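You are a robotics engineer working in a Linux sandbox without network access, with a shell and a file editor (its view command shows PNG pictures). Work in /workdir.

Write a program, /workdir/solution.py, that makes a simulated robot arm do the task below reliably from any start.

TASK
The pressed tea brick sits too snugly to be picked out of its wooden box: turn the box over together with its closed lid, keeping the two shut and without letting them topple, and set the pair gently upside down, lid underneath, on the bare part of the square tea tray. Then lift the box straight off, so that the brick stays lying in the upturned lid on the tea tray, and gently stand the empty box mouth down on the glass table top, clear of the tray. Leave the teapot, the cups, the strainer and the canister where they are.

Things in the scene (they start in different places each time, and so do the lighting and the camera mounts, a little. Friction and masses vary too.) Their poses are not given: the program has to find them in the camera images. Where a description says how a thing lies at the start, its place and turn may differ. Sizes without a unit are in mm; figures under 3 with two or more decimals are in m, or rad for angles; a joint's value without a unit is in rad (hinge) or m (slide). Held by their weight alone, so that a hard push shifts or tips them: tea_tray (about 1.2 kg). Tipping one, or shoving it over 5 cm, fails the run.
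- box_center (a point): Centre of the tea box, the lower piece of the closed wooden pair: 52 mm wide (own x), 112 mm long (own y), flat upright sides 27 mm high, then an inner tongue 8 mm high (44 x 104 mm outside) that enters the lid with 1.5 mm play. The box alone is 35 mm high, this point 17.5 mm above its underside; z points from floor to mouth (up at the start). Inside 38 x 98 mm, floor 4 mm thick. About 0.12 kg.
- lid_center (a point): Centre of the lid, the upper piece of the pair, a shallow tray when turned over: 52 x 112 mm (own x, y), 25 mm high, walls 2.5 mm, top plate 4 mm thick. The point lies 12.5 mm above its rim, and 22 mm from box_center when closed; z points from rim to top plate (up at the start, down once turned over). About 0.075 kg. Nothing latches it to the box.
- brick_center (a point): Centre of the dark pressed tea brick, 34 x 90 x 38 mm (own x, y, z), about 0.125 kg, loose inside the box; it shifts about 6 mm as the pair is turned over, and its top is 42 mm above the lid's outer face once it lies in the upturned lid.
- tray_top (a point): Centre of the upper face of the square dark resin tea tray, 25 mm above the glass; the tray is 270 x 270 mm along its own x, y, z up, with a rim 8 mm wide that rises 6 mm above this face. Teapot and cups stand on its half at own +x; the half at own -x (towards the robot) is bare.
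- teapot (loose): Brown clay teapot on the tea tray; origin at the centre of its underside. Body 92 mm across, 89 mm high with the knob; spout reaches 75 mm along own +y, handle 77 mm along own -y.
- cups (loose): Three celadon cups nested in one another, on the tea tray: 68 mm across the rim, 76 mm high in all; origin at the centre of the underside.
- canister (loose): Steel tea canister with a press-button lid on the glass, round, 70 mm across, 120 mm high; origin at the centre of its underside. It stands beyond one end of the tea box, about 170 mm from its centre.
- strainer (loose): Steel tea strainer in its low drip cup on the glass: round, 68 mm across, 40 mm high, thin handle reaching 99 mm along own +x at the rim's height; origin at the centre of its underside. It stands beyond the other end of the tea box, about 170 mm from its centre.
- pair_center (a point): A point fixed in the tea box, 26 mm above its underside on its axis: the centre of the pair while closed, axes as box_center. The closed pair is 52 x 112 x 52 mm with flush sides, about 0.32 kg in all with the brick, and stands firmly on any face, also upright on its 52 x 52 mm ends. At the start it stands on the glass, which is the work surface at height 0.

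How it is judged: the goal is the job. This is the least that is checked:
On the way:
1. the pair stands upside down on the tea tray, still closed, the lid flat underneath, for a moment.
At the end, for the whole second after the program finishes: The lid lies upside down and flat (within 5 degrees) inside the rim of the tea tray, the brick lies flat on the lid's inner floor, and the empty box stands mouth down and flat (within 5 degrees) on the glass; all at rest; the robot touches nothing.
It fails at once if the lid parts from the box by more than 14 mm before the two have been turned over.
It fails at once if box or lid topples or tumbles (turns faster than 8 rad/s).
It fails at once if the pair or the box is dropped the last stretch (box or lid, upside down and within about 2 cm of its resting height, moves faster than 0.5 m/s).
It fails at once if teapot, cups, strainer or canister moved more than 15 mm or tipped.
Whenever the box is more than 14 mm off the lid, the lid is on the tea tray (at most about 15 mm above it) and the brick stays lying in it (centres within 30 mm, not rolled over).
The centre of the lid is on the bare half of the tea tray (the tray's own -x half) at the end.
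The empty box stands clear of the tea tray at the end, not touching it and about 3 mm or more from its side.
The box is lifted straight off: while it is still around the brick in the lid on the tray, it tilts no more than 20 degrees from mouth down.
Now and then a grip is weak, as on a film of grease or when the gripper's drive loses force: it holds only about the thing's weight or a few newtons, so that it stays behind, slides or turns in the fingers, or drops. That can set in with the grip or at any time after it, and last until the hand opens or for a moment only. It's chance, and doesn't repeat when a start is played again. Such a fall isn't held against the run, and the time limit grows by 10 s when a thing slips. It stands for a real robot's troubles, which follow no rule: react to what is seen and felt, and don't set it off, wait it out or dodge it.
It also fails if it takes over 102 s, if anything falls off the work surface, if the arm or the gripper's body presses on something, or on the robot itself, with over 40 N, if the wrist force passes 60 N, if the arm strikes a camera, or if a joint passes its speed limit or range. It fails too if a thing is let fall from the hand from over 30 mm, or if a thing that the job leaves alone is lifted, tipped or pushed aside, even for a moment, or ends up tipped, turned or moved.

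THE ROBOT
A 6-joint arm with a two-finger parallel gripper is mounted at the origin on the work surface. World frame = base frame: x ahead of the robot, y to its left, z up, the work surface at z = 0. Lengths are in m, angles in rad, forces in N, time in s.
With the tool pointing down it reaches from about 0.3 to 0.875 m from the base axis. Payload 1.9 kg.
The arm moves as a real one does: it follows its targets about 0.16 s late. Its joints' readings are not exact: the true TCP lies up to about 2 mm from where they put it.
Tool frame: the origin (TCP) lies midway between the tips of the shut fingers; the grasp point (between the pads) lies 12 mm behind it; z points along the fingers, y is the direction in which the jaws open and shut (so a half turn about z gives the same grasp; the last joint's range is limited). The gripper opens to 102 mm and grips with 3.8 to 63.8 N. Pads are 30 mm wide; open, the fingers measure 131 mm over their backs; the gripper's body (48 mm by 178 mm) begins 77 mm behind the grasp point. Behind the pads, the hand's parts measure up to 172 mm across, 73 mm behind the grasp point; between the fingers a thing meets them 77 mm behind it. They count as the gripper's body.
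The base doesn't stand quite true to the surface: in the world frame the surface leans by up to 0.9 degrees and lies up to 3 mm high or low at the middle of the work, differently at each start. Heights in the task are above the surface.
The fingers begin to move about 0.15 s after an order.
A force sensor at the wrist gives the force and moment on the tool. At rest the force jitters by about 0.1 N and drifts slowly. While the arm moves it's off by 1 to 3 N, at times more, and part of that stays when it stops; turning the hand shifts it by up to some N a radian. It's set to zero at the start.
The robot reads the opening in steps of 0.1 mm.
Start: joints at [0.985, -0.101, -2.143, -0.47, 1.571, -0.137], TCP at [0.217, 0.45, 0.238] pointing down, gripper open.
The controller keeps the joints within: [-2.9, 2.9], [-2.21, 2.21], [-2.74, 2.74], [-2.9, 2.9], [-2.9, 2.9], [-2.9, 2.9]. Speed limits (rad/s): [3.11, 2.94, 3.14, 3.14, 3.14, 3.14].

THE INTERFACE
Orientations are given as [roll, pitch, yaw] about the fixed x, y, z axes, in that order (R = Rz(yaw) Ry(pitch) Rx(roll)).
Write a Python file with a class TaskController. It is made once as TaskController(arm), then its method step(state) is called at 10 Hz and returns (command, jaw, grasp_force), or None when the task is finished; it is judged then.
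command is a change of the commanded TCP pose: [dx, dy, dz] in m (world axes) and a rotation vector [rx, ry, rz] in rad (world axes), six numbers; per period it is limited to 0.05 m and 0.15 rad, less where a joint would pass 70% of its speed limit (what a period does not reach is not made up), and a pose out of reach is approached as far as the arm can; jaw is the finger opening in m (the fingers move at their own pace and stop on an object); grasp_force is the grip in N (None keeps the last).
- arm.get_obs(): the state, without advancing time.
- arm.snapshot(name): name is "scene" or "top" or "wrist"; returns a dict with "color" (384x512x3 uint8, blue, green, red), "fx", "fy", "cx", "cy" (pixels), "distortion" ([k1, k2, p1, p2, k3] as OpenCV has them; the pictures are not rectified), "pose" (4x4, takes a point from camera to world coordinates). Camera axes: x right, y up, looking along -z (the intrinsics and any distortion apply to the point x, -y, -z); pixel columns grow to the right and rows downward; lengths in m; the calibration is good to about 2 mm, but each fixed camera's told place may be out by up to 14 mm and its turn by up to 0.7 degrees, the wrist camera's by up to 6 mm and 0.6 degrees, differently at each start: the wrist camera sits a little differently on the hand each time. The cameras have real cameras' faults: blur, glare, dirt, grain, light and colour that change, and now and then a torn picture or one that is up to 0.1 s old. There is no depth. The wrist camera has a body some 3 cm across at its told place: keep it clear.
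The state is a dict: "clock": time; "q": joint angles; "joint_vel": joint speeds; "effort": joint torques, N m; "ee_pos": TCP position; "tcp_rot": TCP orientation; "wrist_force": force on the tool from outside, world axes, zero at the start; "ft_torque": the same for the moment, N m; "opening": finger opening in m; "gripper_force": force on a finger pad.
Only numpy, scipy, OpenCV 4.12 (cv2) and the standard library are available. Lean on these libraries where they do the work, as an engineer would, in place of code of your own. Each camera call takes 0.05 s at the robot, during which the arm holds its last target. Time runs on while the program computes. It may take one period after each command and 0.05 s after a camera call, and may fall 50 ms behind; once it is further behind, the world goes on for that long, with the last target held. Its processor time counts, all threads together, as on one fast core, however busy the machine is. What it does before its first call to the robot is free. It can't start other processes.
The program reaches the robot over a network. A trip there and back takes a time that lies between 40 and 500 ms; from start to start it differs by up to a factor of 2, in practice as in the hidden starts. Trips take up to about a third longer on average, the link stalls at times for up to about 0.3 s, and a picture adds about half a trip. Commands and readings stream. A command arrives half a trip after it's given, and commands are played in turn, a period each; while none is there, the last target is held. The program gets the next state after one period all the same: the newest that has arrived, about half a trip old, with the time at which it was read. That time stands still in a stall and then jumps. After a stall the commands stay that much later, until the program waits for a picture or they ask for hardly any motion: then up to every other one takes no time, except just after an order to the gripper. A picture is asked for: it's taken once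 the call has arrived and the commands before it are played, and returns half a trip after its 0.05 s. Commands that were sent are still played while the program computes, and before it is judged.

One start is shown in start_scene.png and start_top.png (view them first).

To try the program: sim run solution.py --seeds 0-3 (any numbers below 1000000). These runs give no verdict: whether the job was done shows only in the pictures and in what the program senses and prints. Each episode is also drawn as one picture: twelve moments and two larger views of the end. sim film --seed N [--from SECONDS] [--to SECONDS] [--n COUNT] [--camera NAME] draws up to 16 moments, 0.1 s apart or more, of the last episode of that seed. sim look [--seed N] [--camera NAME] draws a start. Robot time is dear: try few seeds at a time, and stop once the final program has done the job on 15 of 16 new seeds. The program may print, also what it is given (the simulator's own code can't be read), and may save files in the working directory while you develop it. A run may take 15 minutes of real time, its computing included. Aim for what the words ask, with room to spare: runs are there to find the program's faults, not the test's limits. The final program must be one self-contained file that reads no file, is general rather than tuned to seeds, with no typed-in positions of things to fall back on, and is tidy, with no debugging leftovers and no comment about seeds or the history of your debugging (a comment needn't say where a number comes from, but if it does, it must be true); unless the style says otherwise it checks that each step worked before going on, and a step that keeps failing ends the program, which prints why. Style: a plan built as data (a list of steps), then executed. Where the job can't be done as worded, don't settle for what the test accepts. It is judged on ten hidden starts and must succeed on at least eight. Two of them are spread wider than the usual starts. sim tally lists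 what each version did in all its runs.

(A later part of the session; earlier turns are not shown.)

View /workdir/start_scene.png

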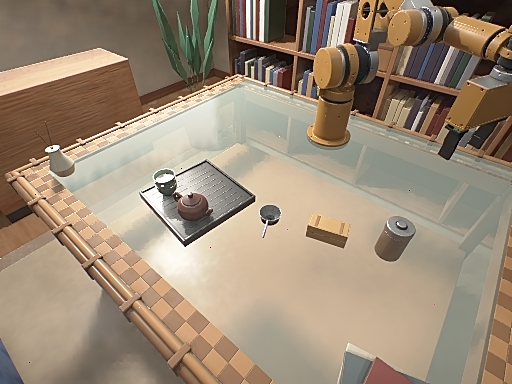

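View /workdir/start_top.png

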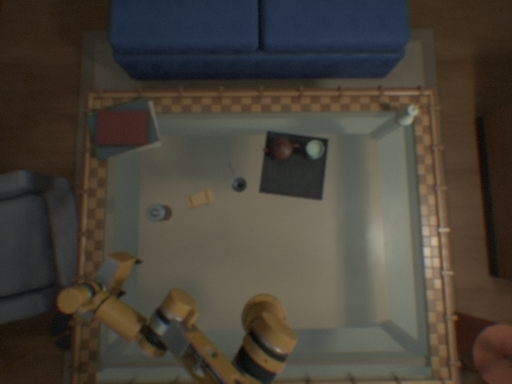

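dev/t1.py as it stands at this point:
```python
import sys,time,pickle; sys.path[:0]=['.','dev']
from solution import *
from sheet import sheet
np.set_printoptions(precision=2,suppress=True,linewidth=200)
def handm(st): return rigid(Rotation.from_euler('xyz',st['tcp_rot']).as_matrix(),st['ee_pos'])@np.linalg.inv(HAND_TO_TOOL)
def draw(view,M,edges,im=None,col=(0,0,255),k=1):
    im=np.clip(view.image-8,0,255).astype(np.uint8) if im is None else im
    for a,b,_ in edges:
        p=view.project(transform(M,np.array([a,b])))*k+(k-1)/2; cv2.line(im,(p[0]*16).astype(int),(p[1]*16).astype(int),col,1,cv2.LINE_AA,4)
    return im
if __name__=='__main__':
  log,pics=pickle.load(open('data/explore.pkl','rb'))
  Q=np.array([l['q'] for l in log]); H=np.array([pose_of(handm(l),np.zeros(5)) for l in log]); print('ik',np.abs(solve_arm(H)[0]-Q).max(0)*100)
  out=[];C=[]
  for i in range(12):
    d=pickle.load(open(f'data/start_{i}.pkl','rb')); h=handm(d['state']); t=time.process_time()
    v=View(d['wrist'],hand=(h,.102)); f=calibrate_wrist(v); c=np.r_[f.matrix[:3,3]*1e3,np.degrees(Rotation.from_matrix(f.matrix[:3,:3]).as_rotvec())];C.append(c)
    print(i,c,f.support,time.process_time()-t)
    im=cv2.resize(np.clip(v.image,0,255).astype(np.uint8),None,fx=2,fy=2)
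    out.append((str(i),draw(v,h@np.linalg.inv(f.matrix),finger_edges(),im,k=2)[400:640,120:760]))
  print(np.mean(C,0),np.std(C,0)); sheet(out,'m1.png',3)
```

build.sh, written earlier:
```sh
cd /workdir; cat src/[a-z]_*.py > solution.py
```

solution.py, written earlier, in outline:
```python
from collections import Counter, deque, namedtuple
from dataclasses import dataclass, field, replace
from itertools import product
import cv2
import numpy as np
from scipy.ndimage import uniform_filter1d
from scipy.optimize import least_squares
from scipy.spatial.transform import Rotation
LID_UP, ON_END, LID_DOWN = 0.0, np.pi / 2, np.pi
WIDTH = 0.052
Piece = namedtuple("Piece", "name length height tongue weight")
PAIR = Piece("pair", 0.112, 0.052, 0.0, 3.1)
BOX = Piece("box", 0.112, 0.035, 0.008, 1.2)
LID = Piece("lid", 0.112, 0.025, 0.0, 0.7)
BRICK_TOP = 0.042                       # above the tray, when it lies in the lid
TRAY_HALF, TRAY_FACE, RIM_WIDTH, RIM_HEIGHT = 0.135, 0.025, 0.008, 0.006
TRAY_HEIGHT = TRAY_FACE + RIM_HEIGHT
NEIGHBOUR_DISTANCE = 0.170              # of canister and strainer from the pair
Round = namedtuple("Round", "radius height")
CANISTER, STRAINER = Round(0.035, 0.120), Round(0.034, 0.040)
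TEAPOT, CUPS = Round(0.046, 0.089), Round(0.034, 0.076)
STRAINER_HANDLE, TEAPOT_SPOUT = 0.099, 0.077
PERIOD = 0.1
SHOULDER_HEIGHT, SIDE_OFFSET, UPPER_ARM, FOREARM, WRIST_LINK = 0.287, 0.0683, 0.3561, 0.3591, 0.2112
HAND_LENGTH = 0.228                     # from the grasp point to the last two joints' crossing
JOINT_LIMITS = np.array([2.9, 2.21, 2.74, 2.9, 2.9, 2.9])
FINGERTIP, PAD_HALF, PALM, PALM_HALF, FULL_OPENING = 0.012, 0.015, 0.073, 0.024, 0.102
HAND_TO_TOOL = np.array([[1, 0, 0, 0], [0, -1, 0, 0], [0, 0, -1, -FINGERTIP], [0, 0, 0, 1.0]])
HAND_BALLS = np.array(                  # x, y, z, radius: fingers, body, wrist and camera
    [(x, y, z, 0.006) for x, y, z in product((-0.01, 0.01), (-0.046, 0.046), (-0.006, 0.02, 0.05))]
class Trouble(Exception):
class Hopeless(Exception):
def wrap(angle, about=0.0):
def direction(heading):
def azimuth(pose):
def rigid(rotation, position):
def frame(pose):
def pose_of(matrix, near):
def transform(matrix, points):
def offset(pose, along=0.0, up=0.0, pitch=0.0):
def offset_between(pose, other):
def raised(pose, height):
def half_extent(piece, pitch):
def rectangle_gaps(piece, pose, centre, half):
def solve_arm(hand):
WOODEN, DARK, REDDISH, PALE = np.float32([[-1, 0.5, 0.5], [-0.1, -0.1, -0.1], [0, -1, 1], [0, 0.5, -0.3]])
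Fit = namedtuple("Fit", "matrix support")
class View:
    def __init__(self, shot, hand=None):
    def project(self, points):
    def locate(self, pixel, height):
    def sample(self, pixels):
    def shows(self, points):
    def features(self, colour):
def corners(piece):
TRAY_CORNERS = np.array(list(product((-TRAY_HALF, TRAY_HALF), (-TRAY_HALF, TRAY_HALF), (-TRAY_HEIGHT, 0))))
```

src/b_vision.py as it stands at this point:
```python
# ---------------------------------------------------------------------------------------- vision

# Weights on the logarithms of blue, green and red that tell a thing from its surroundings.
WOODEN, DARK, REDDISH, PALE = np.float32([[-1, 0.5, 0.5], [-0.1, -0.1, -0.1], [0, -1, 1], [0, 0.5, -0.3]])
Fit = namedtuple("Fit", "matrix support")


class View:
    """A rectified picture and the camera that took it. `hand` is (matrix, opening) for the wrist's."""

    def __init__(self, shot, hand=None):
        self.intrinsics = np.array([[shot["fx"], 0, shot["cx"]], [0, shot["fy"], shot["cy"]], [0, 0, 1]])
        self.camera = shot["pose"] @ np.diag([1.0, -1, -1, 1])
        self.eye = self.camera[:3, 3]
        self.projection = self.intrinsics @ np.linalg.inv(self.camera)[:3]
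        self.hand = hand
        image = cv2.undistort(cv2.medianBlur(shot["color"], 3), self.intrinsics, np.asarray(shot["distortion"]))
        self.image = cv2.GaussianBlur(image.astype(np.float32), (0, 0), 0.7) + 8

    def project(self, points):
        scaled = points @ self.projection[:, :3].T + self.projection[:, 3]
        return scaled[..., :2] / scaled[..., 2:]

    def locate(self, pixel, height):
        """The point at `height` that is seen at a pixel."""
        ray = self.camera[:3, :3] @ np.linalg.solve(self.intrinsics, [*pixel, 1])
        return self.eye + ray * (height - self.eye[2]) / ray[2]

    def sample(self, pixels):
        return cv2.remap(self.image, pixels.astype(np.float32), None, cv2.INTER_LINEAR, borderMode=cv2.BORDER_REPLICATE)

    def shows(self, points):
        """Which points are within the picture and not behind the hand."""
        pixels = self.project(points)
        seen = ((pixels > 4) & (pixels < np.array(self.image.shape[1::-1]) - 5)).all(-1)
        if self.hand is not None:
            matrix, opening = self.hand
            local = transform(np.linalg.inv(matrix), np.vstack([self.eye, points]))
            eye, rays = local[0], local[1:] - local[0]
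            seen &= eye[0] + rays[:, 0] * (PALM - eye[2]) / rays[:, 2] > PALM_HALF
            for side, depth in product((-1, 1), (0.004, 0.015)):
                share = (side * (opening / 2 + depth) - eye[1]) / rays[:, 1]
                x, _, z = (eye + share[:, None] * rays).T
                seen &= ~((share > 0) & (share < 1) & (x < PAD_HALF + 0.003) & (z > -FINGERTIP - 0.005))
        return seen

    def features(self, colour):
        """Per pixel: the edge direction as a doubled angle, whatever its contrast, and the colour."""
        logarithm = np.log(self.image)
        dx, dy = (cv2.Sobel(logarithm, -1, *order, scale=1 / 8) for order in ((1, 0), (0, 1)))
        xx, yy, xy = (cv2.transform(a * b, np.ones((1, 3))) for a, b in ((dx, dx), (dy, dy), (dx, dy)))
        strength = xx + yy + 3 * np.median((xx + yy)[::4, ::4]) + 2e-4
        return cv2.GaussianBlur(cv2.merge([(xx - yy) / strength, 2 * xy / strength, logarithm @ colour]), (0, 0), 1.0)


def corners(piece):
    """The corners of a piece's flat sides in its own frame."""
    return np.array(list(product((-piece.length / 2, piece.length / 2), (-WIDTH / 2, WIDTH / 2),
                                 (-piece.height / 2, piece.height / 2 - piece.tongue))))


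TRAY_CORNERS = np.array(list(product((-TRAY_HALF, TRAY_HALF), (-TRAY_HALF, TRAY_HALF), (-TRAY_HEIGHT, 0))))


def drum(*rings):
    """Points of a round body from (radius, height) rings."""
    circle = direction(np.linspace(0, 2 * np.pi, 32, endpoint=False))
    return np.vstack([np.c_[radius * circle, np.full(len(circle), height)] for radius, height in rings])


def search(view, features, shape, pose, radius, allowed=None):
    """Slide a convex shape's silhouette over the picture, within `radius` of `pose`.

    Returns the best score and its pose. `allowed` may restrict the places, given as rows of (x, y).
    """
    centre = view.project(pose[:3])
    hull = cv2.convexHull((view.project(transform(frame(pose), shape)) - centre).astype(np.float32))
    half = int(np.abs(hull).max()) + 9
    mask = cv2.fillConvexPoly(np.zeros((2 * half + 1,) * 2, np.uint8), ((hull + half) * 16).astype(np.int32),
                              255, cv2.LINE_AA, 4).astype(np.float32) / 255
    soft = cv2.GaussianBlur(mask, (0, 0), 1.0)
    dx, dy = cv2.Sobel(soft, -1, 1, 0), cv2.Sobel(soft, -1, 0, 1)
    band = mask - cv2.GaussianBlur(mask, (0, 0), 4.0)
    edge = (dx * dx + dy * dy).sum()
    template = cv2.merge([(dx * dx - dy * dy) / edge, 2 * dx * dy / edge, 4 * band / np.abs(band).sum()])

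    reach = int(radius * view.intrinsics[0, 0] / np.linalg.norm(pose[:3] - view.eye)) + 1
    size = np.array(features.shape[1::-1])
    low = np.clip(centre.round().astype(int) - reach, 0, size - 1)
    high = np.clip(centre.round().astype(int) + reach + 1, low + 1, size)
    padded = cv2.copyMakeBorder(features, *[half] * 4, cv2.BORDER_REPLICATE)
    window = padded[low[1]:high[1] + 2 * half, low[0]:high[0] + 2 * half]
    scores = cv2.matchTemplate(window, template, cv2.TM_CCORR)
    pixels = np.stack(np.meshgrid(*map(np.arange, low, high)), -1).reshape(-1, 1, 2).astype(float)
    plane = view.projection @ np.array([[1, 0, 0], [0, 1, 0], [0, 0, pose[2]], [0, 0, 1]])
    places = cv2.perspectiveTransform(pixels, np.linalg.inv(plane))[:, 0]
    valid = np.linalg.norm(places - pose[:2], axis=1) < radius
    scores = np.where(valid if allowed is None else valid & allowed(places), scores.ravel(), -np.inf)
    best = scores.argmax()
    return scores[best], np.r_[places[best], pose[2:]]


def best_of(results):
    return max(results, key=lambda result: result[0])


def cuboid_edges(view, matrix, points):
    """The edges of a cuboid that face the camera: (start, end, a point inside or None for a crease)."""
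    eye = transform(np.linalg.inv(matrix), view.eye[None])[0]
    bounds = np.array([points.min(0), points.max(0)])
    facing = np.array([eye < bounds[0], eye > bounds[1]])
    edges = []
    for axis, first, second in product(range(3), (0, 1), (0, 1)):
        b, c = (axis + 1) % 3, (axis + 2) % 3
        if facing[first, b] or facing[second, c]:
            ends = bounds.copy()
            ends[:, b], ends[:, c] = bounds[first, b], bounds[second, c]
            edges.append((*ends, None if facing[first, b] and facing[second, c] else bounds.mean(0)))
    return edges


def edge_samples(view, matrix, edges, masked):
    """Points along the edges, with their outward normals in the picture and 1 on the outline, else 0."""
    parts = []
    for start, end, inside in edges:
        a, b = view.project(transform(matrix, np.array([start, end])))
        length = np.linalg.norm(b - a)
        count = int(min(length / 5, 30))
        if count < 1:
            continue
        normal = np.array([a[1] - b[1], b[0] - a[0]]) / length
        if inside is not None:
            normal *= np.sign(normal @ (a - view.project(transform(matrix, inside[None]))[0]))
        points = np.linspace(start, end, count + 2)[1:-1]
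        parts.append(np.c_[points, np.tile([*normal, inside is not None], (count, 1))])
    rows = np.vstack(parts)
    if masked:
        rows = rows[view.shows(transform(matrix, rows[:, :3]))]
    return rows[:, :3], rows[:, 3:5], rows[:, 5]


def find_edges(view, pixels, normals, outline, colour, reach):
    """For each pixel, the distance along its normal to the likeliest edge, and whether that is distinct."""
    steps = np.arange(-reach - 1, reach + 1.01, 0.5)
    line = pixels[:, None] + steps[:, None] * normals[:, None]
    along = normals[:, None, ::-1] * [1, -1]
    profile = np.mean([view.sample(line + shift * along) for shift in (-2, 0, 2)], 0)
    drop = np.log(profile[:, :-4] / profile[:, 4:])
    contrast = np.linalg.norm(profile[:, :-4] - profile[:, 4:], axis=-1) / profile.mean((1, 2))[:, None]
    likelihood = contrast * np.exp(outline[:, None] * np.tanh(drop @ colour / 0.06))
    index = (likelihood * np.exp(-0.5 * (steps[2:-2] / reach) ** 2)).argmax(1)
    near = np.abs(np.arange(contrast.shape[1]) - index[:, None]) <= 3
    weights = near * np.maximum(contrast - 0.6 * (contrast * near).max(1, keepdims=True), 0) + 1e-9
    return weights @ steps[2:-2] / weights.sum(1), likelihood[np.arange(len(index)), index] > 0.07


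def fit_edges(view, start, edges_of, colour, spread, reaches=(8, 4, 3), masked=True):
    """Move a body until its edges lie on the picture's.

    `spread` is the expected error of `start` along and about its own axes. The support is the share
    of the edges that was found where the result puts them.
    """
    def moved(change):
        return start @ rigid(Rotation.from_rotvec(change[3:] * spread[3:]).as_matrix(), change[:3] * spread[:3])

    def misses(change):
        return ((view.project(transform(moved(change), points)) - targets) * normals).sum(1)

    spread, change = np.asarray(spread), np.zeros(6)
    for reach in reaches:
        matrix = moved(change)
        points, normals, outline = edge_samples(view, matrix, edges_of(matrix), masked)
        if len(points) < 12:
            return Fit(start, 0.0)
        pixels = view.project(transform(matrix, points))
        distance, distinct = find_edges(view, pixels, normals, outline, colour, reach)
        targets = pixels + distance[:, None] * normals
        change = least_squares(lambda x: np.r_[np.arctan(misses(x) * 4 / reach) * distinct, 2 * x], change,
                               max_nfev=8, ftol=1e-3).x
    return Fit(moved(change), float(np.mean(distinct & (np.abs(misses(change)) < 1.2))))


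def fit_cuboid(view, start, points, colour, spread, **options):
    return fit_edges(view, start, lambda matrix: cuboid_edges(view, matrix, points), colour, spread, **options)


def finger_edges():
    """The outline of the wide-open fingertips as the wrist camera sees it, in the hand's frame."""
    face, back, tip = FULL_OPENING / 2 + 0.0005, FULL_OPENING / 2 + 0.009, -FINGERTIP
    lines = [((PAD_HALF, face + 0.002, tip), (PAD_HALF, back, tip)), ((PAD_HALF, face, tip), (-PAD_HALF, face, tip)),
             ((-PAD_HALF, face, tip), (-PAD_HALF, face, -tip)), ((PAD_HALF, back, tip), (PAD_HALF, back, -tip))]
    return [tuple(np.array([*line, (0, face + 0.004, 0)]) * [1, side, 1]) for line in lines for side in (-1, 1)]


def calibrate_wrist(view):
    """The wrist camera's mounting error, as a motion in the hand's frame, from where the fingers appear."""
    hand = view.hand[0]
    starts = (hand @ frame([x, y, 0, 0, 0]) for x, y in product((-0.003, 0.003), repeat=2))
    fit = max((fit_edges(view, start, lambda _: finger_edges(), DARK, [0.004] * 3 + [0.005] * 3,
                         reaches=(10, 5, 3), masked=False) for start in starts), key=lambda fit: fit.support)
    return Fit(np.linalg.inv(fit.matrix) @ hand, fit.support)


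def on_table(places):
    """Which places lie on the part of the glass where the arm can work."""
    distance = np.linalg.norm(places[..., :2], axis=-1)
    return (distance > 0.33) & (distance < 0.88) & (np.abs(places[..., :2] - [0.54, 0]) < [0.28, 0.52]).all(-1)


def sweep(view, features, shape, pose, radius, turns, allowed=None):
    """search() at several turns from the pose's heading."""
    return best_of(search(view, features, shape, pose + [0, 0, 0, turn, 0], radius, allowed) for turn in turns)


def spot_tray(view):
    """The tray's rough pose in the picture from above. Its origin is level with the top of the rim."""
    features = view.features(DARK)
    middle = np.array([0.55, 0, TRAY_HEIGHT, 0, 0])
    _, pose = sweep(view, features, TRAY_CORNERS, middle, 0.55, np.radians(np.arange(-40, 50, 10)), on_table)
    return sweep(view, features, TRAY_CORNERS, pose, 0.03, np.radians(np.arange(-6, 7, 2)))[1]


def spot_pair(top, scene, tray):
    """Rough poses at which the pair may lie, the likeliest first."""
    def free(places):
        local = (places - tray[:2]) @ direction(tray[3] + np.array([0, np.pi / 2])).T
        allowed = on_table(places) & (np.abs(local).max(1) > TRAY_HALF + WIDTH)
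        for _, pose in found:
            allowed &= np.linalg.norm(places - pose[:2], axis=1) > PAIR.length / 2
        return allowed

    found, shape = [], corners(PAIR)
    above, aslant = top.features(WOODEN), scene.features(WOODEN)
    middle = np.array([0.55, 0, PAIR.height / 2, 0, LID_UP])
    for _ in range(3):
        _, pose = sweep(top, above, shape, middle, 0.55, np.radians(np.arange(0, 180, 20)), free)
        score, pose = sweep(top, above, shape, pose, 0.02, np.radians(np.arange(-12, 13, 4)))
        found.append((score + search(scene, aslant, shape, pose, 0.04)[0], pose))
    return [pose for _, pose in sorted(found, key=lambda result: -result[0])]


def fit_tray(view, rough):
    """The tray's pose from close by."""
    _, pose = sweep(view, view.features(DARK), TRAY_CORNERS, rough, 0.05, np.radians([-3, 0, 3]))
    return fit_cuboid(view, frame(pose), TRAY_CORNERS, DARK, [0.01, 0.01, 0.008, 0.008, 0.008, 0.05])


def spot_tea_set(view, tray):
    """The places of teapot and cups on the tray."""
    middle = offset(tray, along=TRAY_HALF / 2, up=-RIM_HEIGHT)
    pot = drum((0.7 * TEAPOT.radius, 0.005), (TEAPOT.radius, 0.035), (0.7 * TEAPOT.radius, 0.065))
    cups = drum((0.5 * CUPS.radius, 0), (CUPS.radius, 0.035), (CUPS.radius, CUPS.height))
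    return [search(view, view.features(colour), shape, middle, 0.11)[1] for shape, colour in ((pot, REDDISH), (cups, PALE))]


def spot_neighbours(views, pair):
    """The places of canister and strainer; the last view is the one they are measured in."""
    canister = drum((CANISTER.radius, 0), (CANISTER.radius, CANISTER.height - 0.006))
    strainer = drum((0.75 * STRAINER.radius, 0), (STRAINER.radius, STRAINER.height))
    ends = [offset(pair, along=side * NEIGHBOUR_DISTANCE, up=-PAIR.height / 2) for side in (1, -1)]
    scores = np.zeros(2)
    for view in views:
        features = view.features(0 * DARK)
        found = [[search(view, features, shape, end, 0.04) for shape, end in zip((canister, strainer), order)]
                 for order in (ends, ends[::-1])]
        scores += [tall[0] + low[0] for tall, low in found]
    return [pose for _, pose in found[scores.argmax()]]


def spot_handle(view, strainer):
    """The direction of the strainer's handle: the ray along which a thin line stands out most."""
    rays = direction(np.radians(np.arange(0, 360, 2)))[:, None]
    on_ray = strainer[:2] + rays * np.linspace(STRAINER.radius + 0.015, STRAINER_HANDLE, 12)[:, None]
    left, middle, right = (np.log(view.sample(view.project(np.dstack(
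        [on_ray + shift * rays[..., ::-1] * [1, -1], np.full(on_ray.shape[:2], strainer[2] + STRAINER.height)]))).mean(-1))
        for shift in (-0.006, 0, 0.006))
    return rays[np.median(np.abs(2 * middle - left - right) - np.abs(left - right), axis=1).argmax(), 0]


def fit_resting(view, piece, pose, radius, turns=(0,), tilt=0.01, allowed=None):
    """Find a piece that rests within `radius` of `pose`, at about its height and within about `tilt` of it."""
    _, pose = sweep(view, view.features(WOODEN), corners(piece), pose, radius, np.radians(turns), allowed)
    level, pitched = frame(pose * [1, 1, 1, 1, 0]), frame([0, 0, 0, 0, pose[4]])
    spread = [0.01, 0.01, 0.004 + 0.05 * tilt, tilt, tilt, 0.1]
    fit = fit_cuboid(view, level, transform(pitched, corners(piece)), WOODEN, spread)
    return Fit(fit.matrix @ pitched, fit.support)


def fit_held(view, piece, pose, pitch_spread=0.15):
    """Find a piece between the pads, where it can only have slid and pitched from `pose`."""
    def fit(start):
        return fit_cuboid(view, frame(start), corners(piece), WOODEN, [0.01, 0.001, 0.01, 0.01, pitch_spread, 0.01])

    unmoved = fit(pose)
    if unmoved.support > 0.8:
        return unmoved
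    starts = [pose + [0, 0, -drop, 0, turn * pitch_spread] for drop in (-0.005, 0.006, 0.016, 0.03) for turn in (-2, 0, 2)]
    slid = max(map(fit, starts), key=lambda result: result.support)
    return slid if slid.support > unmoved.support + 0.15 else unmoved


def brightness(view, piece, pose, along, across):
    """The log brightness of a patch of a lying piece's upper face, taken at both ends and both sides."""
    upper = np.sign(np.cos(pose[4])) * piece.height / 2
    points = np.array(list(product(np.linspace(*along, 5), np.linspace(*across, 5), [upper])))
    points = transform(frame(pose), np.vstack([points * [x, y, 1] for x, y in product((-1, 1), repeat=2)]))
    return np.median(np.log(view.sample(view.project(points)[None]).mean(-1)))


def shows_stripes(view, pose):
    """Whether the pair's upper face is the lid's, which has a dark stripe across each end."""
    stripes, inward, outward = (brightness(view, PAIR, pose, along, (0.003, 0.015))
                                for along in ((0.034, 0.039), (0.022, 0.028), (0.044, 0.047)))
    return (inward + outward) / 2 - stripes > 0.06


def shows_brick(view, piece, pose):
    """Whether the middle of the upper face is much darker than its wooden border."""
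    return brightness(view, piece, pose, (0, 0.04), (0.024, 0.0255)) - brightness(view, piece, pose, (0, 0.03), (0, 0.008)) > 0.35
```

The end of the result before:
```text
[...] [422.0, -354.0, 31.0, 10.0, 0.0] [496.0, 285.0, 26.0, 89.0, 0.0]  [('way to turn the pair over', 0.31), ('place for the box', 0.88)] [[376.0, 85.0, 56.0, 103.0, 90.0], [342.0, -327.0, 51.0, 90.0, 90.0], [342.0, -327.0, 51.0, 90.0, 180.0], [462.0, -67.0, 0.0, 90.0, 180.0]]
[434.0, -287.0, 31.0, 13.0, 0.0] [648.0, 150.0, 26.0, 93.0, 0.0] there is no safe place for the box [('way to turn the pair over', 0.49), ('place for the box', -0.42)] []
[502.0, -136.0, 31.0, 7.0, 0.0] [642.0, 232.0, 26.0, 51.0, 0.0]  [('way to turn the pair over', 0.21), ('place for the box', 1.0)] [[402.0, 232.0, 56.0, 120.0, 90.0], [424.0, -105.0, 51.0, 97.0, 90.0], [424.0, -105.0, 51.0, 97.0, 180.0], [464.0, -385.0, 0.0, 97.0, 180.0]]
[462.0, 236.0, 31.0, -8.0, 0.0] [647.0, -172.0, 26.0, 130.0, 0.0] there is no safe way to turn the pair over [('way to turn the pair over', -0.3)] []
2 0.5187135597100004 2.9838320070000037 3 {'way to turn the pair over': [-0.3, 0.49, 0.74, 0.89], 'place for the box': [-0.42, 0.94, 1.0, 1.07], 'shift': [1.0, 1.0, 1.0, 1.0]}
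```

```bash
cd /workdir; cat > dev/show.py <<'E'
import sys; sys.path[:0]=['.','dev']
from t1 import *
PC={'pair':corners(PAIR),'box':corners(BOX),'lid':corners(LID),'tray':TRAY_CORNERS}
def view_of(p):
    h=p['shot']['pose']@np.linalg.inv(p['told']); return View({**p['shot'],'pose':h@p['mount']},(h,p['state']['opening']))
def fm(p): return np.r_[p[:3]*1e3,np.degrees(p[3:])].round(1).tolist()
if __name__=='__main__':
  log,pics,lines=pickle.load(open(f'data/run_{sys.argv[1]}.pkl','rb')); print('\n'.join(lines)); out=[]
  for k,p in enumerate(pics):
    if p['cam']!='wrist' or p['mount'] is None: continue
    v=view_of(p); im=np.clip(v.image-8,0,255).astype(np.uint8)
    if p.get('fits'):
        n,name,M,sup,e=max(p['fits'],key=lambda f:f[3]); draw(v,M,cuboid_edges(v,M,PC[name]),im); print(k,p['what'],n,name,round(sup,2),fm(pose_of(M,e)-e))
    if 'look at' in p['what']:
        for x,y,r,top in pics[-1]['posts'][1:]: cv2.polylines(im,[v.project(drum((r,top))+[x,y,0]).astype(np.int32)],True,(255,0,0))
    out.append((f"{k} {p['what']}",cv2.resize(im[:330],None,fx=.75,fy=.75,interpolation=cv2.INTER_AREA)))
  print(np.array(pics[-1]['levels'])*1e3); sheet(out,sys.argv[2] if len(sys.argv)>2 else 'm1.png',5)
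E
time sim run dev/wrap.py --seeds 0-1
```

```text
seed 0: stopped at 58.25 s: the force at the wrist passed 60 N (58.25 s, 2.65 s of it while the program computed)
  peaks (forces smoothed over 0.04 s; joint_speed as a share of its limit): {'wrist_N': 60.21, 'joint_speed': 0.47}
  printed:
    44.1 s: could not check lid and brick: the brick is not seen in the lid on the bare half of the tray
    54.0 s: could not lift the box: it has slid in the fingers
    57.9 s: letting go, although the arm did not reach its target
seed 1: ran (58.73 s, 3.75 s of it while the program computed)
  peaks (forces smoothed over 0.04 s; joint_speed as a share of its limit): {'wrist_N': 26.23, 'joint_speed': 0.48}
  printed:
    45.9 s: could not carry the box to the glass: it has slid in the fingers
    57.0 s: done
    saved 67d50b
seed 0 drawn, picture: /workdir/pics/film_15_0.png
seed 1 drawn, picture: /workdir/pics/film_15_1.png
2 run

real	1m19.533s
user	0m0.049s
sys	0m0.023s
```

View /workdir/pics/film_15_0.png

```bash
cd /workdir; python3 dev/show.py 67d50b
```

View /workdir/m1.png

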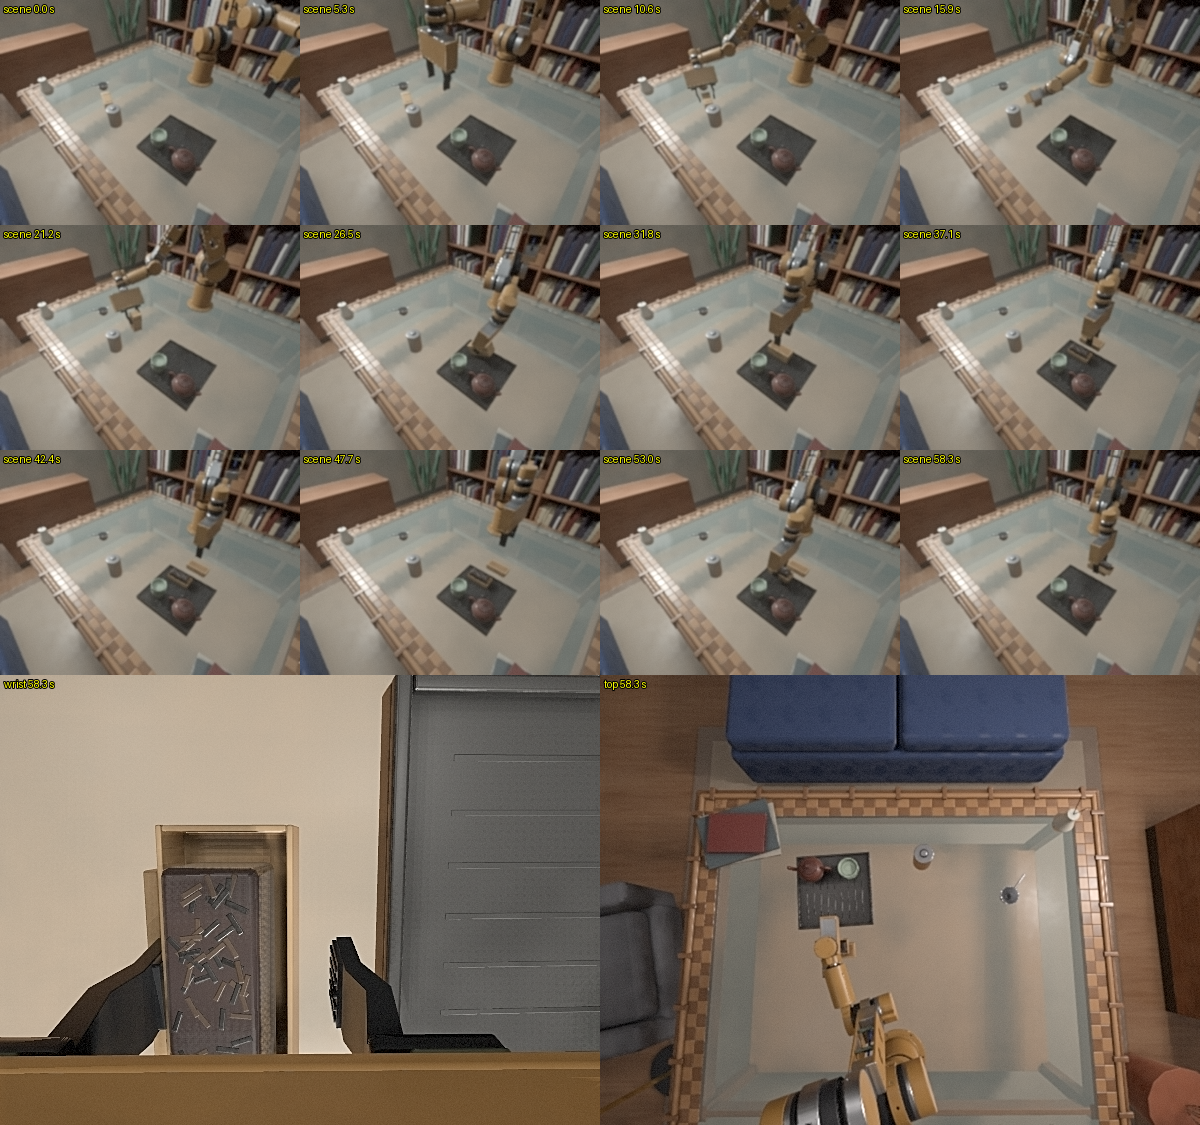

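```text
  0.7 survey the table                   True None Fz -0.0
  4.9 look at the tray                   True None Fz 0.2
  7.5 look at the pair                   True [652.8, 217.0, 21.3, 123.6, 0.0] Fz 0.1
 12.2 move up to the pair                True [653.8, 219.0, 25.2, -56.6, 0.0] Fz -1.0
 14.0 reach for the pair                 True [653.8, 219.0, 25.2, -56.6, 0.0] Fz -0.9
 14.5 grip the pair                      True [654.1, 219.5, 24.9, -56.8, 0.0] Fz -0.6
 15.7 lift the pair                      True [654.1, 219.5, 24.9, -56.8, 0.0] Fz -3.8
 20.6 turn the pair on end               True [453.3, 57.3, 61.9, 97.2, 89.9] Fz -3.0
 21.9 set down the upright pair          True [454.0, 57.1, 58.8, 97.3, 90.0] Fz 1.6
 22.6 let go of the upright pair         True [453.6, 55.7, 56.9, 97.6, 90.0] Fz 0.2
 25.3 swing round to the box's side      True [453.6, 55.7, 56.9, 97.6, 90.0] Fz -0.5
 25.8 grip the upright pair              True [453.8, 58.7, 55.2, 97.7, 90.0] Fz -0.6
 27.0 lift the upright pair              True [453.8, 58.7, 55.2, 97.7, 90.0] Fz -3.3
 30.1 carry the pair over the tray       True [386.9, -175.1, 87.3, 89.1, 89.9] Fz -3.6
 33.3 turn the pair lid down             True [387.1, -175.6, 57.9, 89.0, 179.9] Fz -2.6
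 34.8 set down the turned pair           True [387.3, -175.7, 53.2, 89.1, 180.0] Fz 0.7
 35.6 let go of the turned pair          True [387.3, -175.4, 53.6, 89.4, 180.0] Fz 0.2
 37.8 check that the pair lies lid down  True [386.5, -175.6, 61.7, 88.7, 180.0] Fz -0.0
 38.6 move up to the box                 True [386.5, -174.5, 62.9, 88.5, 180.0] Fz -0.0
 40.5 reach for the box                  True [386.5, -174.5, 62.9, 88.5, 180.0] Fz 0.1
 41.0 grip the box                       True [386.7, -173.4, 61.1, 88.3, 180.0] Fz 0.3
 42.9 lift the box                       True [386.7, -173.2, 91.2, 88.5, 180.0] Fz -1.1
 45.9 carry the box to the glass         False [427.2, 23.5, 26.3, 89.0, 186.3] Fz -1.2
 50.0 put down what is in the hand       True [427.2, 24.1, 19.0, 89.1, 180.0] Fz 0.2
 52.5 find the piece again               True [426.8, 20.6, 17.6, 89.5, 183.4] Fz 0.4
 55.1 check the box                      True [427.0, 21.4, 14.2, 89.3, 183.4] Fz 0.3
 57.0 check lid and brick                True [427.0, 21.4, 14.2, 89.3, 183.4] Fz 0.5
3 look at the tray fit_tray tray 0.98 [9.8, -22.4, -2.1, 1.1, 0.3]
4 look at the pair fit_resting pair 0.99 [9.8, -15.4, -4.7, -0.4, -0.0]
5 move up to the pair fit_resting pair 1.0 [1.0, 2.0, 3.8, -0.1, 0.6]
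6 grip the pair fit_held pair 0.97 [0.0, 0.1, -0.9, -0.2, 0.0]
7 turn the pair on end fit_held pair 0.97 [-0.2, -0.3, -1.1, 0.0, 2.5]
8 set down the upright pair fit_held pair 0.97 [-0.2, -0.3, -1.0, 0.0, 2.7]
9 let go of the upright pair fit_resting pair 0.91 [-0.4, -1.4, -1.9, 0.4, 0.1]
10 grip the upright pair fit_held pair 0.95 [-0.1, 2.6, -2.2, 0.1, 0.1]
11 carry the pair over the tray fit_held pair 0.98 [0.3, -0.1, 0.6, 0.1, -0.3]
12 turn the pair lid down fit_held pair 0.93 [0.1, 0.6, 0.5, -0.1, 0.0]
13 set down the turned pair fit_held pair 0.82 [0.1, 0.5, 0.8, -0.1, 0.4]
14 let go of the turned pair fit_resting pair 0.74 [0.0, 0.3, 0.3, 0.3, 0.7]
15 check that the pair lies lid down fit_resting pair 0.98 [-0.8, -0.3, -0.4, -0.7, 0.3]
16 move up to the box fit_resting box 0.94 [0.0, 1.2, 1.3, -0.1, 0.2]
17 grip the box fit_held box 0.73 [-0.2, 0.8, -2.5, -0.3, -0.6]
18 lift the box fit_held box 0.74 [-0.2, 1.3, -1.4, -0.3, -3.6]
19 carry the box to the glass fit_held box 0.86 [-0.3, -0.9, 1.1, 0.0, 6.3]
20 put down what is in the hand fit_held box 0.9 [-0.4, 0.0, 0.0, -0.1, 0.0]
21 put down what is in the hand fit_held box 0.92 [-0.3, -1.8, -1.6, -0.1, 0.7]
22 find the piece again fit_resting box 1.0 [-0.4, -3.5, 0.5, 0.5, 3.4]
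23 check the box fit_resting box 0.9 [0.1, 0.8, -3.3, -0.2, 0.0]
24 check lid and brick fit_resting lid 0.88 [0.0, 0.4, 2.4, 0.3, 0.1]
[[ 459.95 -216.84   -2.15    2.  ]
 [ 652.84  217.02   -4.66    3.  ]
 [ 654.12  219.51   -1.11    1.5 ]
 [ 453.78   58.73   -0.77    1.5 ]
 [ 386.68 -173.39    1.62    1.5 ]]
```

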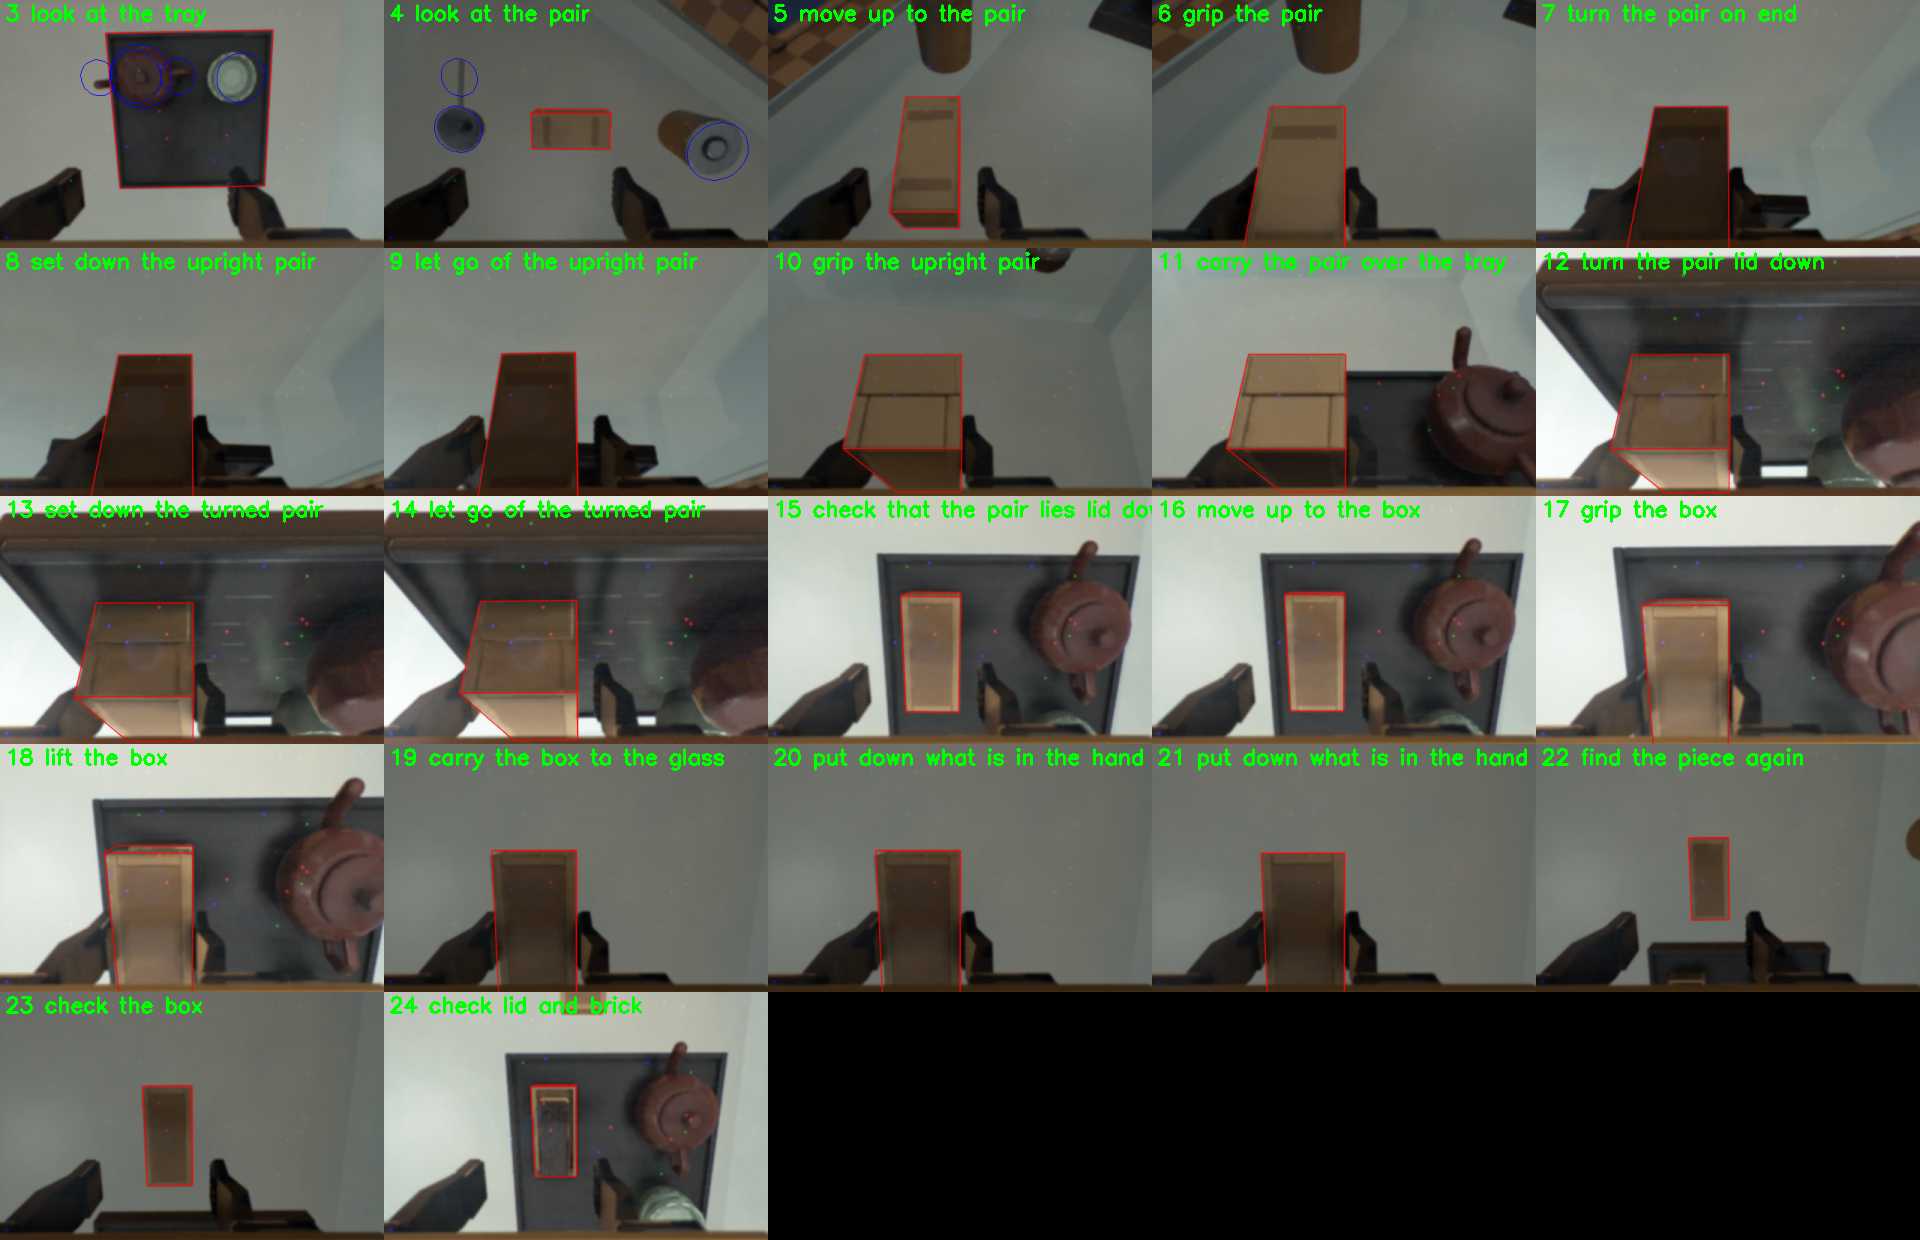

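```bash
cd /workdir; cat > dev/forces.py <<'E'
import sys,pickle,numpy as np
from itertools import groupby
for tag in sys.argv[1:]:
  log,pics,lines=pickle.load(open(f'data/run_{tag}.pkl','rb')); print(tag)
  for w,g in groupby(log,lambda l:l['what']):
    g=list(g); F=np.array([l['wrist_force'] for l in g]); z=F[:,2]
    j=max([np.median(z[i-3:i])-np.median(z[i-10:i-4]) for i in range(10,len(z)+1)]+[0])
    print(f"  {g[0]['clock']:5.1f} {w:36s} Fz {z.min():5.1f} {z.max():5.1f} end {z[-1]:5.1f} |F| {np.linalg.norm(F,axis=1).max():5.1f} jump {j:4.1f} pad {min(l['gripper_force'] for l in g):.1f}")
E
python3 dev/forces.py 67d50b; python3 - <<'E'
import pickle,numpy as np
log,pics,lines=pickle.load(open('/workdir/data/run_67d50b.pkl','rb'))
for l in log:
    if 'set down' in l['what'] or 'put down' in l['what'] or 'let go' in l['what']: print(f"{l['clock']:.2f} {l['what'][:14]} {l['target'][2]*1e3:.1f} {l['ee_pos'][2]*1e3:.1f}",l['wrist_force'].round(1),round(l['opening']*1e3,1),np.abs(l['joint_vel']).max().round(3))
E
```

```text
67d50b
    0.0 survey the table                     Fz  -0.1   0.0 end  -0.0 |F|   0.1 jump  0.0 pad 0.0
    0.7 look at the tray                     Fz  -3.3   1.5 end   0.2 |F|   4.6 jump  2.2 pad 0.0
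    4.9 look at the pair                     Fz  -2.3   1.4 end   0.2 |F|   2.8 jump  0.5 pad 0.0
    7.5 move up to the pair                  Fz  -1.6   1.2 end  -1.1 |F|   3.6 jump  0.6 pad 0.0
   12.2 reach for the pair                   Fz  -1.3   0.2 end  -1.3 |F|   3.3 jump  0.0 pad 0.0
   14.0 grip the pair                        Fz  -0.7  -0.4 end  -0.6 |F|   2.9 jump  0.0 pad 0.0
   14.5 lift the pair                        Fz  -4.3   1.0 end  -3.8 |F|   5.1 jump  0.0 pad 22.0
   15.7 turn the pair on end                 Fz  -4.8  -2.0 end  -3.3 |F|   5.3 jump  0.7 pad 22.0
   20.6 set down the upright pair            Fz  -3.0   1.6 end   1.6 |F|   3.4 jump  0.3 pad 22.0
   21.9 let go of the upright pair           Fz  -2.9   6.0 end   0.2 |F|   6.5 jump  0.0 pad 0.0
   22.6 swing round to the box's side        Fz  -1.5   0.5 end  -0.3 |F|   2.0 jump  0.4 pad 0.0
   25.3 grip the upright pair                Fz  -0.8  -0.5 end  -0.6 |F|   1.1 jump  0.0 pad 0.0
   25.8 lift the upright pair                Fz  -4.1  -0.8 end  -3.3 |F|   4.2 jump  0.0 pad 21.9
   27.0 carry the pair over the tray         Fz  -4.4  -3.0 end  -3.6 |F|   4.6 jump  0.6 pad 21.9
   30.1 turn the pair lid down               Fz  -4.1  -1.8 end  -2.2 |F|   4.2 jump  1.1 pad 21.9
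   33.3 set down the turned pair             Fz  -2.9   0.7 end   0.7 |F|   3.2 jump  0.9 pad 21.9
   34.8 let go of the turned pair            Fz  -2.6   4.2 end   0.3 |F|   4.8 jump  0.0 pad 0.0
   35.6 check that the pair lies lid down    Fz  -1.1   1.2 end  -0.1 |F|   1.9 jump  0.9 pad 0.0
   37.8 move up to the box                   Fz  -0.0   0.0 end  -0.0 |F|   0.9 jump  0.0 pad 0.0
   38.6 reach for the box                    Fz  -1.1   0.6 end   0.1 |F|   1.3 jump  0.3 pad 0.0
   40.5 grip the box                         Fz   0.0   0.3 end   0.3 |F|   1.1 jump  0.0 pad 0.0
   41.0 lift the box                         Fz  -1.4   3.5 end  -1.1 |F|   3.8 jump  0.1 pad 22.0
   42.9 carry the box to the glass           Fz  -2.1  -0.3 end  -1.2 |F|   2.2 jump  0.4 pad 22.0
   45.9 put down what is in the hand         Fz  -1.0  24.7 end   0.2 |F|  25.1 jump 13.0 pad 0.0
   50.0 find the piece again                 Fz  -0.7   1.6 end   0.2 |F|   1.9 jump  0.9 pad 0.0
   52.5 check the box                        Fz  -0.6   1.1 end   0.3 |F|   1.3 jump  0.0 pad 0.0
   55.1 check lid and brick                  Fz  -0.5   1.2 end   0.3 |F|   2.2 jump  0.7 pad 0.0
20.56 set down the u 52.0 53.7 [ 0.5  1.2 -3. ] 51.9 0.007
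20.96 set down the u 51.5 53.2 [ 0.4  1.2 -2.9] 51.9 0.002
21.06 set down the u 51.0 53.1 [ 0.4  1.1 -2.7] 51.9 0.003
21.16 set down the u 50.5 53.0 [ 0.5  1.1 -2.8] 51.9 0.011
21.27 set down the u 50.0 52.5 [ 0.6  1.4 -3. ] 51.9 0.017
21.36 set down the u 49.5 52.0 [ 0.4  1.4 -2.9] 51.9 0.018
21.47 set down the u 49.0 51.5 [ 0.3  1.4 -2.7] 51.9 0.018
21.56 set down the u 48.5 51.0 [ 0.4  1.4 -2.6] 51.9 0.019
21.65 set down the u 48.0 50.5 [ 0.5  1.6 -2.7] 51.9 0.02
21.75 set down the u 50.3 50.3 [-0.4  1.9  1.6] 51.9 0.026
21.86 let go of the  50.3 50.3 [-1.5  1.9  6. ] 51.9 0.021
22.25 let go of the  50.3 50.5 [ 0.5  1.5 -2.8] 51.9 0.017
22.36 let go of the  50.3 50.7 [ 0.4  1.4 -2.7] 51.9 0.005
22.45 let go of the  50.3 50.6 [ 0.4  1.4 -2.9] 51.9 0.003
22.55 let go of the  50.3 51.0 [0.3 1.4 0.2] 68.9 0.004
33.34 set down the t 52.1 53.9 [ 0.4  1.1 -2.6] 52.0 0.019
33.74 set down the t 51.6 53.4 [ 0.2  1.3 -2.9] 52.0 0.006
33.84 set down the t 51.1 53.3 [ 0.3  1.4 -2.9] 52.0 0.003
33.94 set down the t 50.6 53.2 [ 0.2  1.2 -2.9] 52.0 0.013
34.05 set down the t 50.1 52.7 [ 0.4  1.  -2.9] 52.0 0.027
34.14 set down the t 49.6 52.2 [ 0.5  1.1 -2.9] 52.0 0.026
34.24 set down the t 49.1 51.6 [ 0.3  1.2 -2.6] 52.0 0.024
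34.34 set down the t 48.6 51.2 [ 0.2  1.  -2.7] 52.0 0.024
34.45 set down the t 48.1 50.7 [ 0.4  1.2 -2.6] 52.0 0.023
34.54 set down the t 47.6 50.3 [ 0.4  1.4 -2.5] 52.0 0.025
34.64 set down the t 47.1 49.8 [ 0.4  1.3 -1.9] 52.0 0.025
34.74 set down the t 49.7 49.7 [-0.2  1.8  0.7] 52.0 0.028
34.83 let go of the  49.7 49.7 [-0.5  2.2  4.2] 52.0 0.024
35.24 let go of the  49.7 49.9 [ 0.2  1.3 -2.6] 52.0 0.021
35.34 let go of the  49.7 50.0 [ 0.4  1.3 -2.6] 52.0 0.003
35.43 let go of the  49.7 49.9 [ 0.2  1.3 -2.6] 52.0 0.003
35.54 let go of the  49.7 50.4 [0.6 1.3 0.3] 67.6 0.006
45.88 put down what  27.6 28.7 [ 0.2  0.2 -0.9] 51.9 0.013
46.27 put down what  27.6 28.3 [ 0.   0.3 -0.8] 51.9 0.003
46.38 put down what  27.6 28.2 [ 0.1  0.4 -0.8] 51.9 0.001
46.47 put down what  27.6 28.2 [ 0.1  0.6 -0.5] 51.9 0.003
46.85 put down what  27.1 28.2 [ 0.1  0.3 -0.8] 51.9 0.003
46.95 put down what  26.1 28.2 [ 0.2  0.4 -0.9] 51.9 0.002
47.03 put down what  25.1 28.2 [ 0.1  0.5 -0.7] 51.9 0.018
47.15 put down what  24.1 28.2 [ 0.3  0.7 -1. ] 51.9 0.091
47.25 put down what  23.0 27.8 [ 0.2  0.8 -0.5] 51.9 0.17
47.35 put down what  22.5 26.9 [ 0.   0.  -0.2] 51.9 0.202
47.44 put down what  22.5 26.0 [ 0.5  0.  -0.3] 51.9 0.21
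47.56 put down what  22.5 25.1 [0.4 1.6 6.6] 51.9 0.191
47.65 put down what  22.5 24.6 [0.3 1.6 7. ] 51.9 0.129
47.74 put down what  22.5 24.2 [0.5 2.2 7.1] 51.9 0.057
47.85 put down what  22.0 24.1 [-0.5  1.7  7.6] 51.9 0.011
47.95 put down what  21.5 24.1 [-0.8  1.3  7.3] 51.9 0.003
48.04 put down what  21.0 24.0 [-0.6  1.2  6.8] 51.9 0.003
48.15 put down what  20.5 23.9 [0.8 1.1 7. ] 51.9 0.008
48.26 put down what  20.0 23.6 [0.5 2.1 7.5] 51.9 0.021
48.36 put down what  19.5 23.1 [0.9 2.1 7.2] 51.9 0.023
48.45 put down what  19.0 22.6 [1.  2.  7.3] 51.9 0.024
48.55 put down what  18.5 22.1 [1.2 1.8 7.1] 51.9 0.025
48.65 put down what  18.0 21.5 [0.8 2.2 7.5] 51.9 0.025
48.75 put down what  21.0 21.3 [-1.9  1.1 15.5] 51.9 0.04
48.85 put down what  21.0 21.3 [-3.2  1.  20.2] 51.9 0.033
48.94 put down what  21.0 21.3 [-4.4  1.  24.7] 51.9 0.035
49.05 put down what  21.0 21.3 [ 0.6  0.9 15.4] 51.9 0.05
49.15 put down what  21.0 21.4 [ 1.1 -0.2  2. ] 51.9 0.075
49.25 put down what  21.0 21.5 [0.8 0.4 0.4] 51.9 0.022
49.65 put down what  21.0 21.4 [ 0.6  0.3 -0.3] 51.9 0.003
49.76 put down what  21.0 21.4 [ 0.6  0.1 -0.4] 51.9 0.002
49.85 put down what  21.0 21.5 [ 0.6  0.2 -0.6] 51.9 0.001
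49.94 put down what  21.0 21.5 [0.4 0.2 0.2] 67.6 0.001
```

```bash
cd /workdir; python3 - <<'E'
s=open('src/b_vision.py').read()
a=s.index("    near = np.abs(np.arange(contrast"); b=s.index("    return weights @ steps")
s=s[:a]+'''    light = profile ** GAMMA                # blur mixes light, so an edge lies halfway in light
    near = np.abs(np.arange(contrast.shape[1]) - index[:, None]) <= 4
    slope = near * np.linalg.norm(light[:, :-4] - light[:, 4:], axis=-1)
    weights = np.maximum(slope - 0.6 * slope.max(1, keepdims=True), 0) + 1e-9
'''+s[b:]
s=s.replace('Fit = namedtuple','GAMMA = 2.2\nFit = namedtuple')
open('src/b_vision.py','w').write(s)
E
sh dev/build.sh; cat > dev/t4.py <<'E'
import sys; sys.path[:0]=['.','dev']
from show import *
import solution as S
for tag in sys.argv[1:]:
 log,pics,lines=pickle.load(open(f'data/run_{tag}.pkl','rb'))
 for g in (1,1.6,2.2):
  S.GAMMA=g; p=pics[0]; h=frame(p['hand']); cal=calibrate_wrist(View(p['shot'],(h,.102))).matrix; print('gamma',g,cal[:3,3]*1e3); r=[]
  for k,p in enumerate(pics):
    if not p.get('fits'): continue
    p['mount']=cal@p['told']; v=view_of(p); n,name,M,sup,e=max(p['fits'],key=lambda f:f[3]); pc={'pair':PAIR,'box':BOX,'lid':LID}.get(name)
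    f=fit_tray(v,e) if n=='fit_tray' else fit_held(v,pc,e) if n=='fit_held' else fit_resting(v,pc,pitched(pose_of(M,e),e[4]),.01)
    q=pose_of(f.matrix,e); r.append(f"{k}:{q[1]*1e3:.1f},{q[2]*1e3:.1f},{np.degrees(q[4]-e[4]):.1f},{f.support:.2f}")
  print('  '.join(r))
E
python3 dev/t4.py 67d50b
```

```text
gamma 1 [ 1.94 -3.79 -1.32]
3:-216.8,28.8,0.3,0.98  4:216.9,20.4,-0.0,0.99  5:219.1,26.1,0.5,0.92  6:219.4,24.7,0.2,0.97  7:57.0,60.8,2.5,0.98  8:56.8,57.8,2.6,0.97  9:55.6,56.9,0.0,0.91  10:58.8,55.2,0.1,0.95  11:-175.2,87.9,-0.2,0.98  12:-175.1,58.4,0.0,0.93  13:-175.2,54.1,0.4,0.82  14:-175.8,53.2,0.4,0.72  15:-175.6,53.2,0.4,0.98  16:-174.6,62.8,0.2,0.92  17:-173.5,59.5,-3.6,0.76  18:-172.0,89.7,-3.7,0.72  19:23.5,26.4,6.3,0.87  20:23.9,26.0,0.0,0.89  21:22.3,17.4,0.7,0.92  22:20.3,17.2,0.1,0.89  23:21.3,14.0,0.1,0.90  24:-175.2,42.2,0.1,0.89
gamma 1.6 [ 1.89 -3.8  -0.9 ]
3:-217.0,30.5,0.3,0.98  4:216.9,21.4,-0.0,0.99  5:219.3,27.5,0.3,0.88  6:219.5,24.4,-0.6,0.94  7:57.5,61.5,1.7,0.97  8:57.3,58.4,1.9,0.97  9:56.8,57.7,0.1,0.99  10:58.4,55.5,0.1,0.95  11:-175.4,88.1,-0.2,0.98  12:-175.1,58.6,0.0,0.93  13:-175.1,54.3,0.3,0.85  14:-176.7,52.4,-0.1,0.71  15:-175.9,52.7,0.4,0.98  16:-175.0,62.2,0.2,0.94  17:-173.7,59.4,-3.4,0.76  18:-172.2,89.6,-3.5,0.75  19:23.6,27.3,6.3,0.80  20:23.9,26.6,-0.0,0.86  21:22.2,18.1,0.6,0.89  22:20.4,18.5,0.1,0.89  23:21.5,15.1,0.0,0.90  24:-175.6,41.5,0.1,0.88
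gamma 2.2 [ 1.92 -3.88 -0.44]
3:-217.0,31.9,0.3,0.98  4:216.9,22.3,-0.0,0.99  5:219.6,28.5,0.2,0.86  6:219.4,24.2,-1.1,0.85  7:58.1,62.1,1.1,0.97  8:57.9,59.0,1.2,0.92  9:57.7,58.3,0.0,0.99  10:58.2,55.9,0.0,0.95  11:-175.7,88.5,-0.2,0.97  12:-175.0,58.8,-0.0,0.93  13:-174.9,54.5,0.3,0.86  14:-176.5,52.6,-0.2,0.71  15:-176.2,52.3,0.4,0.95  16:-175.4,61.6,0.2,0.96  17:-173.9,59.2,-3.4,0.78  18:-172.3,89.6,-3.4,0.74  19:23.7,28.2,6.2,0.71  20:24.1,27.9,-0.1,0.73  21:22.3,19.0,0.6,0.83  22:20.6,19.7,0.1,0.89  23:21.7,16.2,0.0,0.90  24:-175.9,40.9,0.2,0.87
```

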